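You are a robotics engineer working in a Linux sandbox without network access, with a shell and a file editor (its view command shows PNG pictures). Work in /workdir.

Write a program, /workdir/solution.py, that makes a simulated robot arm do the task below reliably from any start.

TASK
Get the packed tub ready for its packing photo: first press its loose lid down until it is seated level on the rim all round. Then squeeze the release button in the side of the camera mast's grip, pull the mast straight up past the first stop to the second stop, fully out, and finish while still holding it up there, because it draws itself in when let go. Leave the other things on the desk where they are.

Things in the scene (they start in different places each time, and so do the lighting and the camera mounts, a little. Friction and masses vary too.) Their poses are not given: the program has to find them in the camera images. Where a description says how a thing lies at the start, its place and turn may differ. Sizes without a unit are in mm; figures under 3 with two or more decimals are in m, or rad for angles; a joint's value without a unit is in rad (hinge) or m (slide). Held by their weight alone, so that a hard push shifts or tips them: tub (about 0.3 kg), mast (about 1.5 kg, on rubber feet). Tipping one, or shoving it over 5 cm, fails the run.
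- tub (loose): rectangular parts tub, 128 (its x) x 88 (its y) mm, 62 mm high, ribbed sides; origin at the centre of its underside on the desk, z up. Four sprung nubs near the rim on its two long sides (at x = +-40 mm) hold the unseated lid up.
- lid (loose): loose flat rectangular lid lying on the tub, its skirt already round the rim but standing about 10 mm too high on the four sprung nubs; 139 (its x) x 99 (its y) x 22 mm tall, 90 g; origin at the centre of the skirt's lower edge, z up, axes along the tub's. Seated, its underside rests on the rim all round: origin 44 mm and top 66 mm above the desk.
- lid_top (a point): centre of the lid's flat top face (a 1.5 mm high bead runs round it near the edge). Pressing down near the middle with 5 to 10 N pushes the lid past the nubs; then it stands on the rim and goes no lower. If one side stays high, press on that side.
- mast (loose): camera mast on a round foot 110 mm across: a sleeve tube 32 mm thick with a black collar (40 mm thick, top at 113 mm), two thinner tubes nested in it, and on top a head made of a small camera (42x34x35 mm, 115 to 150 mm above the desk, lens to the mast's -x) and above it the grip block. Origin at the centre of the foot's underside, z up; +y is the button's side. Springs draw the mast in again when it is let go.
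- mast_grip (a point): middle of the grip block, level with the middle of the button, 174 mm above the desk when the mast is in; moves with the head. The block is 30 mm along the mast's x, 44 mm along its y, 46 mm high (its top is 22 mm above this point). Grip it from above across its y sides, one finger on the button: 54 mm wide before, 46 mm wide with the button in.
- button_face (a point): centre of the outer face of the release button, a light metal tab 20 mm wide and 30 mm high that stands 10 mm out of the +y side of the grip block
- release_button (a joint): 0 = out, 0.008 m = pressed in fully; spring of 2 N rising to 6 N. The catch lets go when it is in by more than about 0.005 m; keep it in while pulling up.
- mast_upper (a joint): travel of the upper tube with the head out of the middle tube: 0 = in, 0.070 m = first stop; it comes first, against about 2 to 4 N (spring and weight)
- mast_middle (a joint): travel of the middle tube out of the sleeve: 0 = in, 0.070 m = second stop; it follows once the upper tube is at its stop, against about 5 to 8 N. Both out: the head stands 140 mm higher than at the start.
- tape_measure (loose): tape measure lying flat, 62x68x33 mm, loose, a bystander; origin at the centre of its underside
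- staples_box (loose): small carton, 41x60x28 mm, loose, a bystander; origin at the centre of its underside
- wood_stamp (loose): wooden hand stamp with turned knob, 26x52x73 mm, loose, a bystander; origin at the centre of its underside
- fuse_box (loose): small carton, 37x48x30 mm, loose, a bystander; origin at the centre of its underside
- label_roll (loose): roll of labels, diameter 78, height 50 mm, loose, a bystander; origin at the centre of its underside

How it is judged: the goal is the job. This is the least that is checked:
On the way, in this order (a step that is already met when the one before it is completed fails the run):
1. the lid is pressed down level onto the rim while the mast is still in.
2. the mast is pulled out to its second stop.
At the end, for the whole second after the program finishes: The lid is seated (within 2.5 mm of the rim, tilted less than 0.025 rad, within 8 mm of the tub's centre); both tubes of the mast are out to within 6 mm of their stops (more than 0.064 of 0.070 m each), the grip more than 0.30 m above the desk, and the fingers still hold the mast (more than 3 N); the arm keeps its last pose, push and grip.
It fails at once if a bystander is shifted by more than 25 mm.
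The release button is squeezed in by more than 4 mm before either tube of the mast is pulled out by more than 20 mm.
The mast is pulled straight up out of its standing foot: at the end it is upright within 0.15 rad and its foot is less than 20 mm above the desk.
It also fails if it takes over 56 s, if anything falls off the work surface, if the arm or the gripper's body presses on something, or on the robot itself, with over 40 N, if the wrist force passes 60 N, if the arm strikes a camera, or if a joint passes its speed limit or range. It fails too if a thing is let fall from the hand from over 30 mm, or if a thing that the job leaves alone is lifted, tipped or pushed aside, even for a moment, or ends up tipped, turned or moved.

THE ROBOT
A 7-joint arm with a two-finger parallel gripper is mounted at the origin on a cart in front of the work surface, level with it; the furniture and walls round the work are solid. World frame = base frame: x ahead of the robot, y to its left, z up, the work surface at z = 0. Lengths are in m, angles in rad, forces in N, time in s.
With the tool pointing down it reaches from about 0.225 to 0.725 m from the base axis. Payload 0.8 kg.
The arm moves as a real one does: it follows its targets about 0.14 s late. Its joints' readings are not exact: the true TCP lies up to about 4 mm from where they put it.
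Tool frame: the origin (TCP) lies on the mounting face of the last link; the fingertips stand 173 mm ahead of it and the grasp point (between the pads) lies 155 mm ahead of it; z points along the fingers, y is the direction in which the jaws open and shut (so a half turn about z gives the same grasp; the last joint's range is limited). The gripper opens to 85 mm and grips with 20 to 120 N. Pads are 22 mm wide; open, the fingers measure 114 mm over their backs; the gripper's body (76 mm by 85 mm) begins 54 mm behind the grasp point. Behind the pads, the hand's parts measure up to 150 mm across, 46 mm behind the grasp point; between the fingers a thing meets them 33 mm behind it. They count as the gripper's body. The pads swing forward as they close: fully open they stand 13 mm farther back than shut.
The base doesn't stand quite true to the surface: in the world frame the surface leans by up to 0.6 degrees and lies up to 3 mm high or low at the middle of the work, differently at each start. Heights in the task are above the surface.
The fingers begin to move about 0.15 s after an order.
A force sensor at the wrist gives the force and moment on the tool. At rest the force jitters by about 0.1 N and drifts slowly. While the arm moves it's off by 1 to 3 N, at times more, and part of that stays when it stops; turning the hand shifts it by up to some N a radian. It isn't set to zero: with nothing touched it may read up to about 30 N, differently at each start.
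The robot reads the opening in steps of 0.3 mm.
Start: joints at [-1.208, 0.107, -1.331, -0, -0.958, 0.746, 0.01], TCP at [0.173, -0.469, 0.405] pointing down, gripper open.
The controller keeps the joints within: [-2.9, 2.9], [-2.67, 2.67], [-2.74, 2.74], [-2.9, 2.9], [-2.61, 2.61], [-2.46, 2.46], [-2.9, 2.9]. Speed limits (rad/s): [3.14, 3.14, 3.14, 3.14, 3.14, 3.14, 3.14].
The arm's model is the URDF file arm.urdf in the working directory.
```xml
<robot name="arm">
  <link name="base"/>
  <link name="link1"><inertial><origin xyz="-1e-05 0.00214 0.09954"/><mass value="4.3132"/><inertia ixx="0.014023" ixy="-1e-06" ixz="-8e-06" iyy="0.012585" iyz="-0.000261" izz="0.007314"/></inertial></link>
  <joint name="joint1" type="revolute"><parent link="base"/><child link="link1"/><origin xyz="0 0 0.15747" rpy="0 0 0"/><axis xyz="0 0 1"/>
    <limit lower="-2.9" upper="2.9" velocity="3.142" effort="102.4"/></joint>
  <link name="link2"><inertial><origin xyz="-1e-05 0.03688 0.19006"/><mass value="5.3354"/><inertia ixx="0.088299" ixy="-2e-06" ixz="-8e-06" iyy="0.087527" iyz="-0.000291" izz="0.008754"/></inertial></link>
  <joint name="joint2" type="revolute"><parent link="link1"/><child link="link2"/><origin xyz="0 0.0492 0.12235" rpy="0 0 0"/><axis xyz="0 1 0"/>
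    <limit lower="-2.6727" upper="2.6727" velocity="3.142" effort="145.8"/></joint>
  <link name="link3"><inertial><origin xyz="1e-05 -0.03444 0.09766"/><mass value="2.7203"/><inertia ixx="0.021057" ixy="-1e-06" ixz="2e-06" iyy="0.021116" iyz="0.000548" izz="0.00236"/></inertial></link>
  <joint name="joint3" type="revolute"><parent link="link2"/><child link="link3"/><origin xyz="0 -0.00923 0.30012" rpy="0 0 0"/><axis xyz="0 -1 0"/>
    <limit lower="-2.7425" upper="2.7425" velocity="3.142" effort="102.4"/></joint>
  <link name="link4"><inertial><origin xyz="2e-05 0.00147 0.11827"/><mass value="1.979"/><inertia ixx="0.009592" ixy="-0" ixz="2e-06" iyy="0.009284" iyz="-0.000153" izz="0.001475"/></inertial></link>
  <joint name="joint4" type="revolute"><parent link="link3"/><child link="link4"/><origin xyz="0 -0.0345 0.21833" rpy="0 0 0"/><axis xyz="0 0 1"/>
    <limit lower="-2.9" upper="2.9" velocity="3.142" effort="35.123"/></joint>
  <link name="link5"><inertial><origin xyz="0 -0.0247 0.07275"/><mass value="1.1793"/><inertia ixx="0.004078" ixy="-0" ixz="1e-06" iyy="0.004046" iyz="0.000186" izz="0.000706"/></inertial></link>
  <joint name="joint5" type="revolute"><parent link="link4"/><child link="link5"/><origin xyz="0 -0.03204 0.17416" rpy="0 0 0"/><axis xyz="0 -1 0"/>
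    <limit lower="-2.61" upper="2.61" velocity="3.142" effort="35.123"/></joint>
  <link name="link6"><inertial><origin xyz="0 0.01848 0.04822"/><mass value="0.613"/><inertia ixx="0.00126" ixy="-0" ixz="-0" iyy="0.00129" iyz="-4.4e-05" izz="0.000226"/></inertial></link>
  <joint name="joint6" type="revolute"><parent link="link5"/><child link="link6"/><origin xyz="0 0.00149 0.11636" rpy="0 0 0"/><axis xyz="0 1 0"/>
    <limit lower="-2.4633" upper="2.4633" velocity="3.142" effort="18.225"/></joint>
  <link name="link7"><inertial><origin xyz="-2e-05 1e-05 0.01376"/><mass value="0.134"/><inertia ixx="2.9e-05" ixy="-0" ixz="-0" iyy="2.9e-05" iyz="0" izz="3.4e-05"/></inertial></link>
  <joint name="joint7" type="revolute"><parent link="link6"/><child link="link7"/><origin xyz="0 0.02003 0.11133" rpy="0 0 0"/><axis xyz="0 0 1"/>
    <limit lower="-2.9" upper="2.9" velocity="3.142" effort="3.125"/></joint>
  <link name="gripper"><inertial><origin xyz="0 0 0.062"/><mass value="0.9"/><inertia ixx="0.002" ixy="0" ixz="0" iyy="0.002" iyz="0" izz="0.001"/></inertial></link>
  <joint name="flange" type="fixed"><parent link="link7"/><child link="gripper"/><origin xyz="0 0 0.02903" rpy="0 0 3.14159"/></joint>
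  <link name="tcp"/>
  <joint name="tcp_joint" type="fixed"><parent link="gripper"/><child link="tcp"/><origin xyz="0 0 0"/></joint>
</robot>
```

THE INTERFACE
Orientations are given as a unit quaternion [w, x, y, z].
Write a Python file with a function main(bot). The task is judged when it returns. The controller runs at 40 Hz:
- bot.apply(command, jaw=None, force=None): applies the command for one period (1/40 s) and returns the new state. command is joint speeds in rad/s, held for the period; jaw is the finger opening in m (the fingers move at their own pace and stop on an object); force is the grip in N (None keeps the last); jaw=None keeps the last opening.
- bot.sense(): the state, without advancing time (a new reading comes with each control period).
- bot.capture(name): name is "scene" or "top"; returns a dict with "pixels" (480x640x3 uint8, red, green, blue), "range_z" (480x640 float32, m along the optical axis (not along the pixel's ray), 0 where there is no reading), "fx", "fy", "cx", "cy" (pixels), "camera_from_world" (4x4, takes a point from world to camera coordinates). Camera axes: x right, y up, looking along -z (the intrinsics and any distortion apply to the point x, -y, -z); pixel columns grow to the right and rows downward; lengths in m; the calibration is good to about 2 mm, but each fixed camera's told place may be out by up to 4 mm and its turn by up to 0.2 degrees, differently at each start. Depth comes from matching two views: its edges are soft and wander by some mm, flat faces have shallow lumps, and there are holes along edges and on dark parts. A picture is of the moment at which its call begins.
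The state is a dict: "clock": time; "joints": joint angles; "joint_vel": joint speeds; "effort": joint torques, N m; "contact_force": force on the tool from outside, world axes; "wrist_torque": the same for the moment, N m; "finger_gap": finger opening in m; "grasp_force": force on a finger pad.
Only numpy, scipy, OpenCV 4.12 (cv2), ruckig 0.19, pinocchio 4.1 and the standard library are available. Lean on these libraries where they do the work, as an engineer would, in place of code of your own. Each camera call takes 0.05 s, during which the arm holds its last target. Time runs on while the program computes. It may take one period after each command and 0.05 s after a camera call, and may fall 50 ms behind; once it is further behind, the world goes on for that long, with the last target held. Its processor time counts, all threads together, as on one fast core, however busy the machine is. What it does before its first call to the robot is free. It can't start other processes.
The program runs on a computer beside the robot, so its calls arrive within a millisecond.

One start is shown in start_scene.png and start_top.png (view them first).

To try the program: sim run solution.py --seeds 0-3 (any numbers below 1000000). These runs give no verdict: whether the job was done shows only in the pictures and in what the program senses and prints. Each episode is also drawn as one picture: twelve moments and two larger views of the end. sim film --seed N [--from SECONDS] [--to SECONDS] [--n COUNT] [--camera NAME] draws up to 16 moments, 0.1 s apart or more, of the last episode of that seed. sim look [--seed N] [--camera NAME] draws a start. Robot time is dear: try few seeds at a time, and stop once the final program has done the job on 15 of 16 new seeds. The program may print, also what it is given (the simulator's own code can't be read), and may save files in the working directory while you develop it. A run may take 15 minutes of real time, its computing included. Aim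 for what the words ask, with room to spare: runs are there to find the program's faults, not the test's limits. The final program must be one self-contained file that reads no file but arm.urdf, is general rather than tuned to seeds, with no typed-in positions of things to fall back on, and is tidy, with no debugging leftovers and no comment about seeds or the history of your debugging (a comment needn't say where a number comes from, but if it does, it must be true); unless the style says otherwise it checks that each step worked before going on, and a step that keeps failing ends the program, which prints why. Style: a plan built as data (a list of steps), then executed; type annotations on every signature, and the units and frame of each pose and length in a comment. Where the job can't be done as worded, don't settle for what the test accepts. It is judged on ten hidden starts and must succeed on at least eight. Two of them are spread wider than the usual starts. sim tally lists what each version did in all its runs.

View /workdir/start_scene.png

View /workdir/start_top.png

```bash
cd /workdir; ls -la; sim --help; cat arm.urdf | head -50; nproc; python3 -V; python3 -c "import matplotlib; print(1)"
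```

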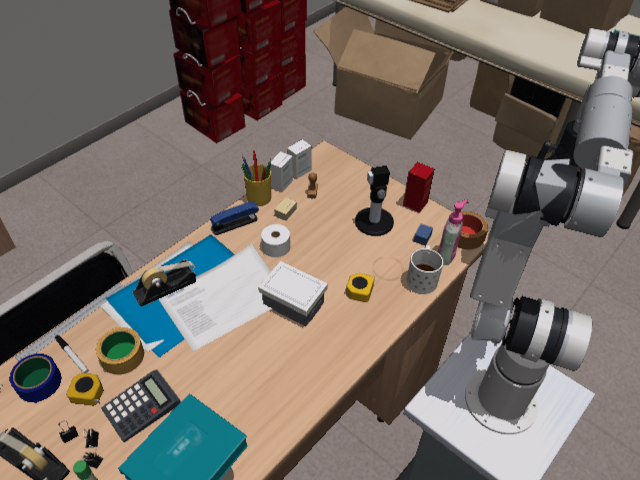

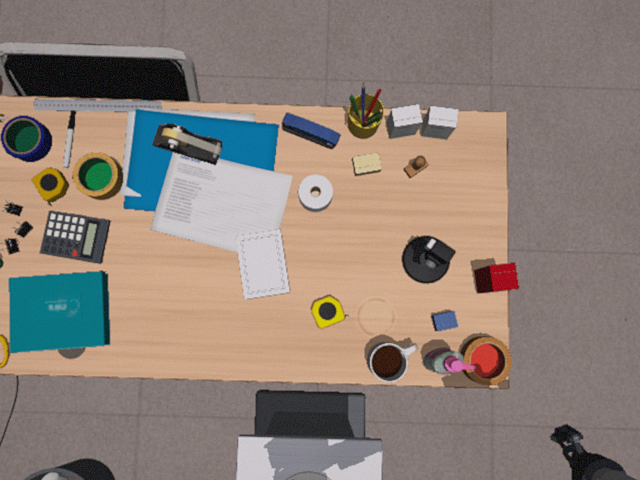

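```text
total 912
drwxr-xr-x  3 agent agent   4096 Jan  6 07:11 .
drwxr-xr-x 23 root  root    4096 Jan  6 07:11 ..
-rw-r--r--  1 agent agent   3466 Jan  1  1970 arm.urdf
drwxr-xr-x  2 agent agent   4096 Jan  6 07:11 pics
-rw-r--r--  1 agent agent 404291 Jan  1  1970 start_scene.png
-rw-r--r--  1 agent agent 508935 Jan  1  1970 start_top.png
usage: sim [-h] {run,look,film,tally} ...

positional arguments:
  {run,look,film,tally}

options:
  -h, --help            show this help message and exit
<robot name="arm">
  <link name="base"/>
  <link name="link1"><inertial><origin xyz="-1e-05 0.00214 0.09954"/><mass value="4.3132"/><inertia ixx="0.014023" ixy="-1e-06" ixz="-8e-06" iyy="0.012585" iyz="-0.000261" izz="0.007314"/></inertial></link>
  <joint name="joint1" type="revolute"><parent link="base"/><child link="link1"/><origin xyz="0 0 0.15747" rpy="0 0 0"/><axis xyz="0 0 1"/>
    <limit lower="-2.9" upper="2.9" velocity="3.142" effort="102.4"/></joint>
  <link name="link2"><inertial><origin xyz="-1e-05 0.03688 0.19006"/><mass value="5.3354"/><inertia ixx="0.088299" ixy="-2e-06" ixz="-8e-06" iyy="0.087527" iyz="-0.000291" izz="0.008754"/></inertial></link>
  <joint name="joint2" type="revolute"><parent link="link1"/><child link="link2"/><origin xyz="0 0.0492 0.12235" rpy="0 0 0"/><axis xyz="0 1 0"/>
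    <limit lower="-2.6727" upper="2.6727" velocity="3.142" effort="145.8"/></joint>
  <link name="link3"><inertial><origin xyz="1e-05 -0.03444 0.09766"/><mass value="2.7203"/><inertia ixx="0.021057" ixy="-1e-06" ixz="2e-06" iyy="0.021116" iyz="0.000548" izz="0.00236"/></inertial></link>
  <joint name="joint3" type="revolute"><parent link="link2"/><child link="link3"/><origin xyz="0 -0.00923 0.30012" rpy="0 0 0"/><axis xyz="0 -1 0"/>
    <limit lower="-2.7425" upper="2.7425" velocity="3.142" effort="102.4"/></joint>
  <link name="link4"><inertial><origin xyz="2e-05 0.00147 0.11827"/><mass value="1.979"/><inertia ixx="0.009592" ixy="-0" ixz="2e-06" iyy="0.009284" iyz="-0.000153" izz="0.001475"/></inertial></link>
  <joint name="joint4" type="revolute"><parent link="link3"/><child link="link4"/><origin xyz="0 -0.0345 0.21833" rpy="0 0 0"/><axis xyz="0 0 1"/>
    <limit lower="-2.9" upper="2.9" velocity="3.142" effort="35.123"/></joint>
  <link name="link5"><inertial><origin xyz="0 -0.0247 0.07275"/><mass value="1.1793"/><inertia ixx="0.004078" ixy="-0" ixz="1e-06" iyy="0.004046" iyz="0.000186" izz="0.000706"/></inertial></link>
  <joint name="joint5" type="revolute"><parent link="link4"/><child link="link5"/><origin xyz="0 -0.03204 0.17416" rpy="0 0 0"/><axis xyz="0 -1 0"/>
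    <limit lower="-2.61" upper="2.61" velocity="3.142" effort="35.123"/></joint>
  <link name="link6"><inertial><origin xyz="0 0.01848 0.04822"/><mass value="0.613"/><inertia ixx="0.00126" ixy="-0" ixz="-0" iyy="0.00129" iyz="-4.4e-05" izz="0.000226"/></inertial></link>
  <joint name="joint6" type="revolute"><parent link="link5"/><child link="link6"/><origin xyz="0 0.00149 0.11636" rpy="0 0 0"/><axis xyz="0 1 0"/>
    <limit lower="-2.4633" upper="2.4633" velocity="3.142" effort="18.225"/></joint>
  <link name="link7"><inertial><origin xyz="-2e-05 1e-05 0.01376"/><mass value="0.134"/><inertia ixx="2.9e-05" ixy="-0" ixz="-0" iyy="2.9e-05" iyz="0" izz="3.4e-05"/></inertial></link>
  <joint name="joint7" type="revolute"><parent link="link6"/><child link="link7"/><origin xyz="0 0.02003 0.11133" rpy="0 0 0"/><axis xyz="0 0 1"/>
    <limit lower="-2.9" upper="2.9" velocity="3.142" effort="3.125"/></joint>
  <link name="gripper"><inertial><origin xyz="0 0 0.062"/><mass value="0.9"/><inertia ixx="0.002" ixy="0" ixz="0" iyy="0.002" iyz="0" izz="0.001"/></inertial></link>
  <joint name="flange" type="fixed"><parent link="link7"/><child link="gripper"/><origin xyz="0 0 0.02903" rpy="0 0 3.14159"/></joint>
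  <link name="tcp"/>
  <joint name="tcp_joint" type="fixed"><parent link="gripper"/><child link="tcp"/><origin xyz="0 0 0"/></joint>
</robot>4
Python 3.13.15
Traceback (most recent call last):
  File "<string>", line 1, in <module>
    import matplotlib; print(1)
    ^^^^^^^^^^^^^^^^^
ModuleNotFoundError: No module named 'matplotlib'
```

```bash
cd /workdir; for c in run look film tally; do sim $c -h; done; ls pics
mkdir -p data; cat > cap.py <<'E'
import numpy as np, pickle, time, os
def main(bot):
    s=bot.sense(); print(s)
    d={}
    for n in ("scene","top"):
        d[n]=[bot.capture(n) for _ in range(4)]
    d['state']=s
    k=len(os.listdir('data'))
    tag="%08x"%(hash(d['top'][0]['camera_from_world'].tobytes())&0xffffffff)
    pickle.dump(d,open(f'data/{tag}.pkl','wb')); print(tag)
    for n in ("scene","top"):
        print({k:v for k,v in d[n][0].items() if k not in('pixels','range_z')})
E
sim run cap.py --seeds 0-3
```

```text
usage: sim run [-h] [--seeds SEEDS] [--film] program

positional arguments:
  program

options:
  -h, --help     show this help message and exit
  --seeds SEEDS
  --film
usage: sim look [-h] [--seed SEED] [--camera CAMERA]

options:
  -h, --help       show this help message and exit
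  --seed SEED
  --camera CAMERA
usage: sim film [-h] [--seed SEED] [--from START] [--to STOP] [--n N]
                [--camera CAMERA]

options:
  -h, --help       show this help message and exit
  --seed SEED
  --from START
  --to STOP
  --n N
  --camera CAMERA
usage: sim tally [-h] [program]

positional arguments:
  program

options:
  -h, --help  show this help message and exit
seed 0: ran (1.7 s)
  peaks (forces smoothed over 0.04 s; joint_speed as a share of its limit): {'wrist_N': 0.13, 'joint_speed': 0.0}
  printed:
    {'clock': 0.0, 'joints': array([-1.20795083e+00,  1.06697324e-01, -1.33067750e+00,  1.27070342e-03,
           -9.61370096e-01,  7.46235886e-01,  1.01307296e-02]), 'joint_vel': array([ 3.69680063e-05, -1.32231622e-03, -1.74854329e-03,  1.46158136e-03,
            1.67952495e-03,  5.29937538e-03,  7.54436472e-04]), 'effort': array([-8.06720714e-02, -2.78024746e+01,  2.44797015e+01, -7.79540766e-01,
            1.95489602e+00,  4.89890374e-02,  1.81285001e-02]), 'contact_force': array([ 2.58712924,  4.87843219, -8.16537539]), 'wrist_torque': array([ 0.15607154, -0.01373578,  0.03879986]), 'grasp_force': 0.0, 'finger_gap': 0.085362}
    d6a037ea
    {'fx': 601.6179968633346, 'fy': 601.6179968633346, 'cx': 306.5958611600202, 'cy': 244.90333867075856, 'camera_from_world': array([[-0.7787098 , -0.62702489, -0.0212327 ,  0.40982723],
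           [ 0.45432129, -0.58692052,  0.67016153, -0.33333499],
           [-0.43266986,  0.51221488,  0.74191152, -1.33975737],
           [ 0.        ,  0.        ,  0.        ,  1.        ]])}
    {'fx': 631.771196110354, 'fy': 631.771196110354, 'cx': 317.9087022360176, 'cy': 238.89447440903734, 'camera_from_world': array([[ 0.0040805 , -0.99998544, -0.0035315 ,  0.01262729],
           [ 0.99386376,  0.0036651 ,  0.11055037, -0.57806574],
           [-0.11053582, -0.00396093,  0.99386425, -1.37697329],
           [ 0.        ,  0.        ,  0.        ,  1.        ]])}
seed 1: ran (1.7 s)
  peaks (forces smoothed over 0.04 s; joint_speed as a share of its limit): {'wrist_N': 0.2, 'joint_speed': 0.0}
  printed:
    {'clock': 0.0, 'joints': array([-1.20807124e+00,  1.15828396e-01, -1.33077970e+00,  1.27372717e-03,
           -9.61463177e-01,  7.46271792e-01,  1.00929333e-02]), 'joint_vel': array([-0.00058826, -0.00257634,  0.00562349,  0.00437608,  0.00171013,
            0.00350975,  0.00166936]), 'effort': array([ 1.80367900e-01, -2.50004058e+01,  2.45699729e+01, -7.61102046e-01,
            1.93998912e+00,  8.45728769e-02,  1.78283404e-02]), 'contact_force': array([ 0.70050114, -4.71779402, -2.10736134]), 'wrist_torque': array([ 0.01415068, -0.0118556 ,  0.0096078 ]), 'grasp_force': 0.0, 'finger_gap': 0.085362}
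    bea1e355
    {'fx': 601.6179968633346, 'fy': 601.6179968633346, 'cx': 306.5958611600202, 'cy': 244.90333867075856, 'camera_from_world': array([[-0.74946287, -0.66203975,  0.0029611 ,  0.44518484],
           [ 0.49241007, -0.55443257,  0.67092239, -0.35442976],
           [-0.44253556,  0.50428949,  0.74152167, -1.33779535],
           [ 0.        ,  0.        ,  0.        ,  1.        ]])}
    {'fx': 631.771196110354, 'fy': 631.771196110354, 'cx': 317.9087022360176, 'cy': 238.89447440903734, 'camera_from_world': array([[-0.01926873, -0.99978996,  0.00698238,  0.0050331 ],
           [ 0.99678497, -0.01866665,  0.07791837, -0.54580307],
           [-0.07777166,  0.00846132,  0.99693529, -1.3894916 ],
           [ 0.        ,  0.        ,  0.        ,  1.        ]])}
seed 2: ran (1.7 s)
  peaks (forces smoothed over 0.04 s; joint_speed as a share of its limit): {'wrist_N': 0.64, 'joint_speed': 0.01}
  printed:
    {'clock': 0.0, 'joints': array([-1.20786889e+00,  1.15692124e-01, -1.34219599e+00,  1.23998057e-03,
           -9.61007169e-01,  7.46134826e-01,  1.01058006e-02]), 'joint_vel': array([ 0.005763  , -0.01844758,  0.02172465, -0.00363399,  0.01004456,
           -0.00246364,  0.00076359]), 'effort': array([-1.42090656e-01, -2.50845962e+01,  2.13542385e+01, -7.83618090e-01,
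            1.77001043e+00,  9.37293928e-02, -3.13106479e-03]), 'contact_force': array([-0.19427363, -1.74265251, -7.02514621]), 'wrist_torque': array([ 0.04435087, -0.09888387,  0.02156931]), 'grasp_force': 0.0, 'finger_gap': 0.085362}
    3a77ee26
    {'fx': 601.6179968633346, 'fy': 601.6179968633346, 'cx': 306.5958611600202, 'cy': 244.90333867075856, 'camera_from_world': array([[-0.75454096, -0.65623685, -0.00459685,  0.40671441],
           [ 0.4848525 , -0.56217641,  0.66998189, -0.35192475],
           [-0.44225105,  0.50329999,  0.74236321, -1.34089906],
           [ 0.        ,  0.        ,  0.        ,  1.        ]])}
    {'fx': 631.771196110354, 'fy': 631.771196110354, 'cx': 317.9087022360176, 'cy': 238.89447440903734, 'camera_from_world': array([[-0.02897961, -0.99950284, -0.01241959,  0.01898717],
           [ 0.99371356, -0.03015145,  0.10781584, -0.56060555],
           [-0.10813671, -0.00921706,  0.9940933 , -1.40013351],
           [ 0.        ,  0.        ,  0.        ,  1.        ]])}
seed 3: ran (1.7 s)
  peaks (forces smoothed over 0.04 s; joint_speed as a share of its limit): {'wrist_N': 0.14, 'joint_speed': 0.0}
  printed:
    {'clock': 0.0, 'joints': array([-1.20783056e+00,  1.06699229e-01, -1.34253943e+00,  1.26014791e-03,
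           -9.60984279e-01,  7.46133377e-01,  1.01119484e-02]), 'joint_vel': array([ 0.00291605,  0.00148563, -0.00026425,  0.00053777, -0.0004257 ,
           -0.00277633, -0.00031742]), 'effort': array([-2.48283010e-01, -2.79591714e+01,  2.15196397e+01, -8.00939874e-01,
            1.73386628e+00,  1.10941530e-01,  2.19266758e-02]), 'contact_force': array([2.32302989, 0.03957876, 0.31249213]), 'wrist_torque': array([-0.00499307, -0.03454016,  0.01214697]), 'grasp_force': 0.0, 'finger_gap': 0.085362}
    3699eddf
    {'fx': 601.6179968633346, 'fy': 601.6179968633346, 'cx': 306.5958611600202, 'cy': 244.90333867075856, 'camera_from_world': array([[-0.7413378 , -0.67109955,  0.00660751,  0.41556255],
           [ 0.49771601, -0.54314981,  0.67621525, -0.35877178],
           [-0.45021888,  0.50459259,  0.73667447, -1.33997307],
           [ 0.        ,  0.        ,  0.        ,  1.        ]])}
    {'fx': 631.771196110354, 'fy': 631.771196110354, 'cx': 317.9087022360176, 'cy': 238.89447440903734, 'camera_from_world': array([[-0.01248549, -0.99989105, -0.00787386,  0.01103065],
           [ 0.99454791, -0.01323332,  0.10343761, -0.5572073 ],
           [-0.10353053, -0.00653946,  0.99460478, -1.39481092],
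           [ 0.        ,  0.        ,  0.        ,  1.        ]])}
4 run
```

```bash
cd /workdir; ls pics; mv data/d6a037ea.pkl data/0.pkl; mv data/bea1e355.pkl data/1.pkl; mv data/3a77ee26.pkl data/2.pkl; mv data/3699eddf.pkl data/3.pkl
cat > v1.py <<'E'
import numpy as np,pickle,cv2
rows=[]
for s in range(4):
    d=pickle.load(open(f'data/{s}.pkl','rb'))
    rows.append(np.hstack([d[n][0]['pixels'][...,::-1] for n in('scene','top')]))
    for n in('scene','top'):
        a,b=d[n][0],d[n][1]; m=(a['range_z']>0)&(b['range_z']>0)
        print(np.median(abs(a['range_z']-b['range_z'])[m]),abs(a['pixels'].astype(int)-b['pixels']).mean(),((a['range_z']>0)!=(b['range_z']>0)).mean(),(a['range_z']>0).mean())
cv2.imwrite('a.png',np.vstack(rows))
E
python3 v1.py
```

View /workdir/a.png

```text
0.005714178 0.38955186631944444 0.048095703125 0.9175520833333334
0.004586935 2.7286447482638887 0.03693684895833333 0.9505143229166667
0.005729854 0.43272894965277775 0.054482421875 0.91693359375
0.004541397 2.7849641927083333 0.041962890625 0.9463151041666666
0.005822897 0.45723198784722224 0.05137369791666667 0.9178645833333333
0.0047032833 2.7163389756944443 0.039847005208333335 0.9437272135416667
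0.005793929 0.435302734375 0.05642903645833333 0.9152897135416667
0.0047142506 2.7578841145833333 0.038167317708333336 0.9455240885416667
```

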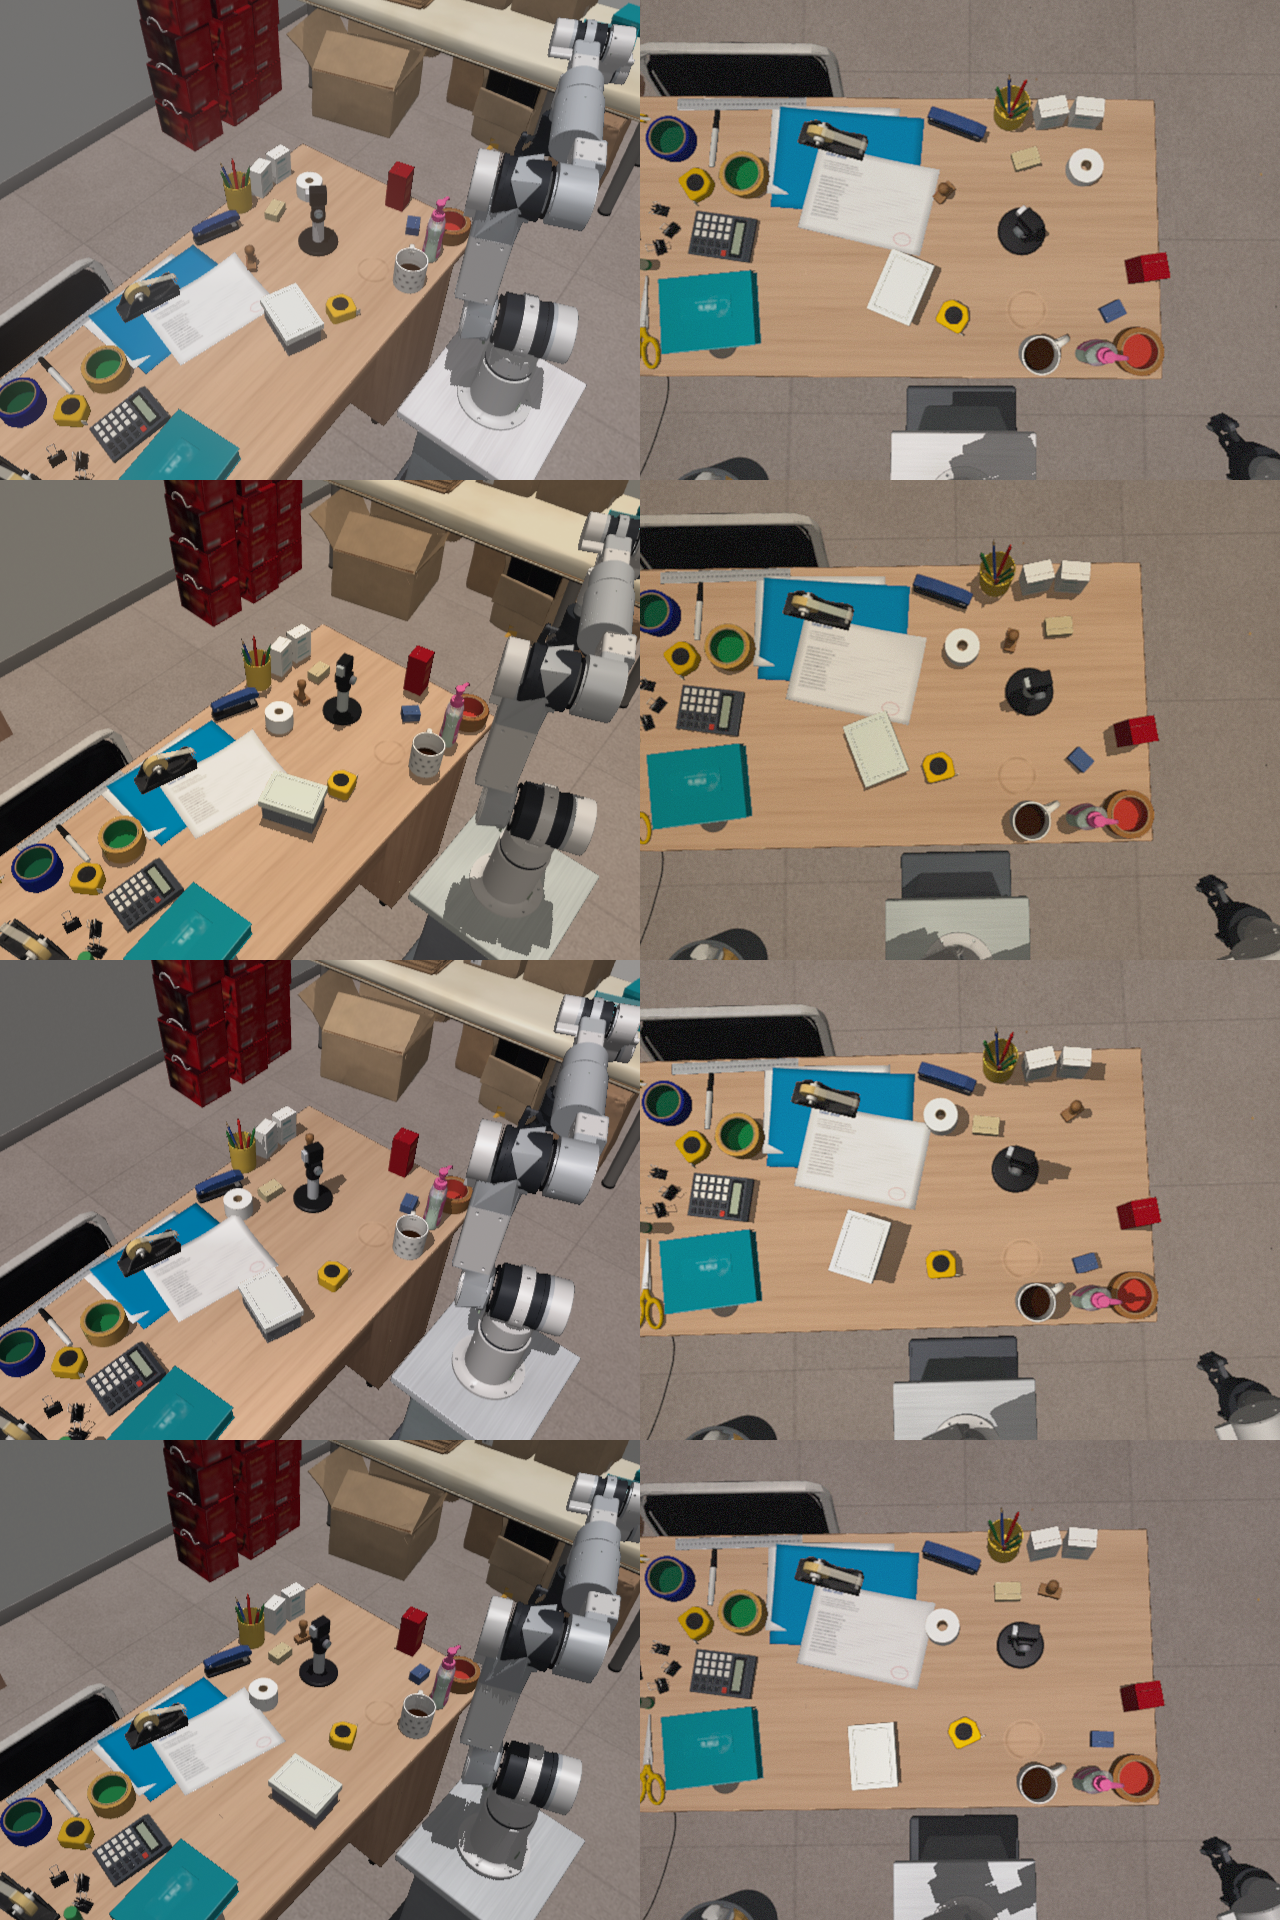

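```bash
cd /workdir; cat > cap.py <<'E'
import numpy as np, pickle, time, os
def main(bot):
    s=bot.sense()
    d={}
    for n in ("scene","top"):
        d[n]=[bot.capture(n) for _ in range(12)]
    d['state']=s
    tag="t%08x"%(hash(d['top'][0]['camera_from_world'].tobytes())&0xffffffff)
    pickle.dump(d,open(f'data/{tag}.pkl','wb')); print("TAG",tag)
E
cat > common.py <<'E'
import numpy as np,pickle,cv2,warnings
warnings.simplefilter('ignore')
def load(s):
    d=pickle.load(open(f'data/{s}.pkl','rb')); out={}
    for n in('scene','top'):
        f=d[n]; z=np.array([a['range_z'] for a in f]); z[z==0]=np.nan
        v=dict(f[0]); v['z']=np.nanmean(z,0); v['n']=np.isfinite(z).mean(0); v['rgb']=np.mean([a['pixels'] for a in f],0)
        u,w=np.meshgrid(np.arange(640),np.arange(480))
        P=np.stack([(u-v['cx'])/v['fx']*v['z'],-(w-v['cy'])/v['fy']*v['z'],-v['z']],-1)
        T=np.linalg.inv(v['camera_from_world']); v['P']=P@T[:3,:3].T+T[:3,3]; v['pos']=T[:3,3]
        out[n]=v
    return out
def proj(v,p):
    c=p@v['camera_from_world'][:3,:3].T+v['camera_from_world'][:3,3]
    return np.stack([v['cx']+v['fx']*c[...,0]/-c[...,2],v['cy']+v['fy']*-c[...,1]/-c[...,2]],-1)
E
cat > v2.py <<'E'
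from common import *
rows=[]
for s,px in zip(range(4),[(382,228),(389,211),(375,208),(380,205)]):
    d=load(s); c=np.nanmedian(d['top']['P'][px[1]-20:px[1]+20,px[0]-20:px[0]+20].reshape(-1,3),0); c[2]=.1; print(c,d['top']['pos'],d['scene']['pos'])
    r=[]
    for n in('top','scene'):
        v=d[n];u,w=proj(v,c).astype(int); sl=np.s_[w-40:w+40,u-40:u+40]
        r.append((255*(v['rgb'][sl][...,::-1]/255)**.6).astype(np.uint8))
        h=v['P'][sl][...,2]; im=cv2.applyColorMap(np.clip(np.nan_to_num(h)/.21*255,0,255).astype(np.uint8),cv2.COLORMAP_TURBO); im[np.isnan(h)]=255; r.append(im)
    rows.append(cv2.resize(np.hstack(r),None,fx=5,fy=5,interpolation=cv2.INTER_NEAREST))
cv2.imwrite('a.png',np.vstack(rows))
E
python3 v2.py
```

View /workdir/a.png

```text
[ 0.5917718  -0.11815831  0.1       ] [0.42226219 0.00929167 1.4324745 ] [-0.10909498  0.7475744   1.22607145]
[ 0.59553235 -0.1544786   0.1       ] [0.43608221 0.00660066 1.42772615] [-0.08384773  0.7728588   1.22848086]
[ 0.61768044 -0.12007451  0.1       ] [ 0.40622574 -0.01083045  1.45254132] [-0.11549974  0.74393167  1.23308694]
[ 0.62306353 -0.12894686  0.1       ] [ 0.40990156 -0.00546556  1.44500865] [-0.11664249  0.7601575   1.22698507]
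```

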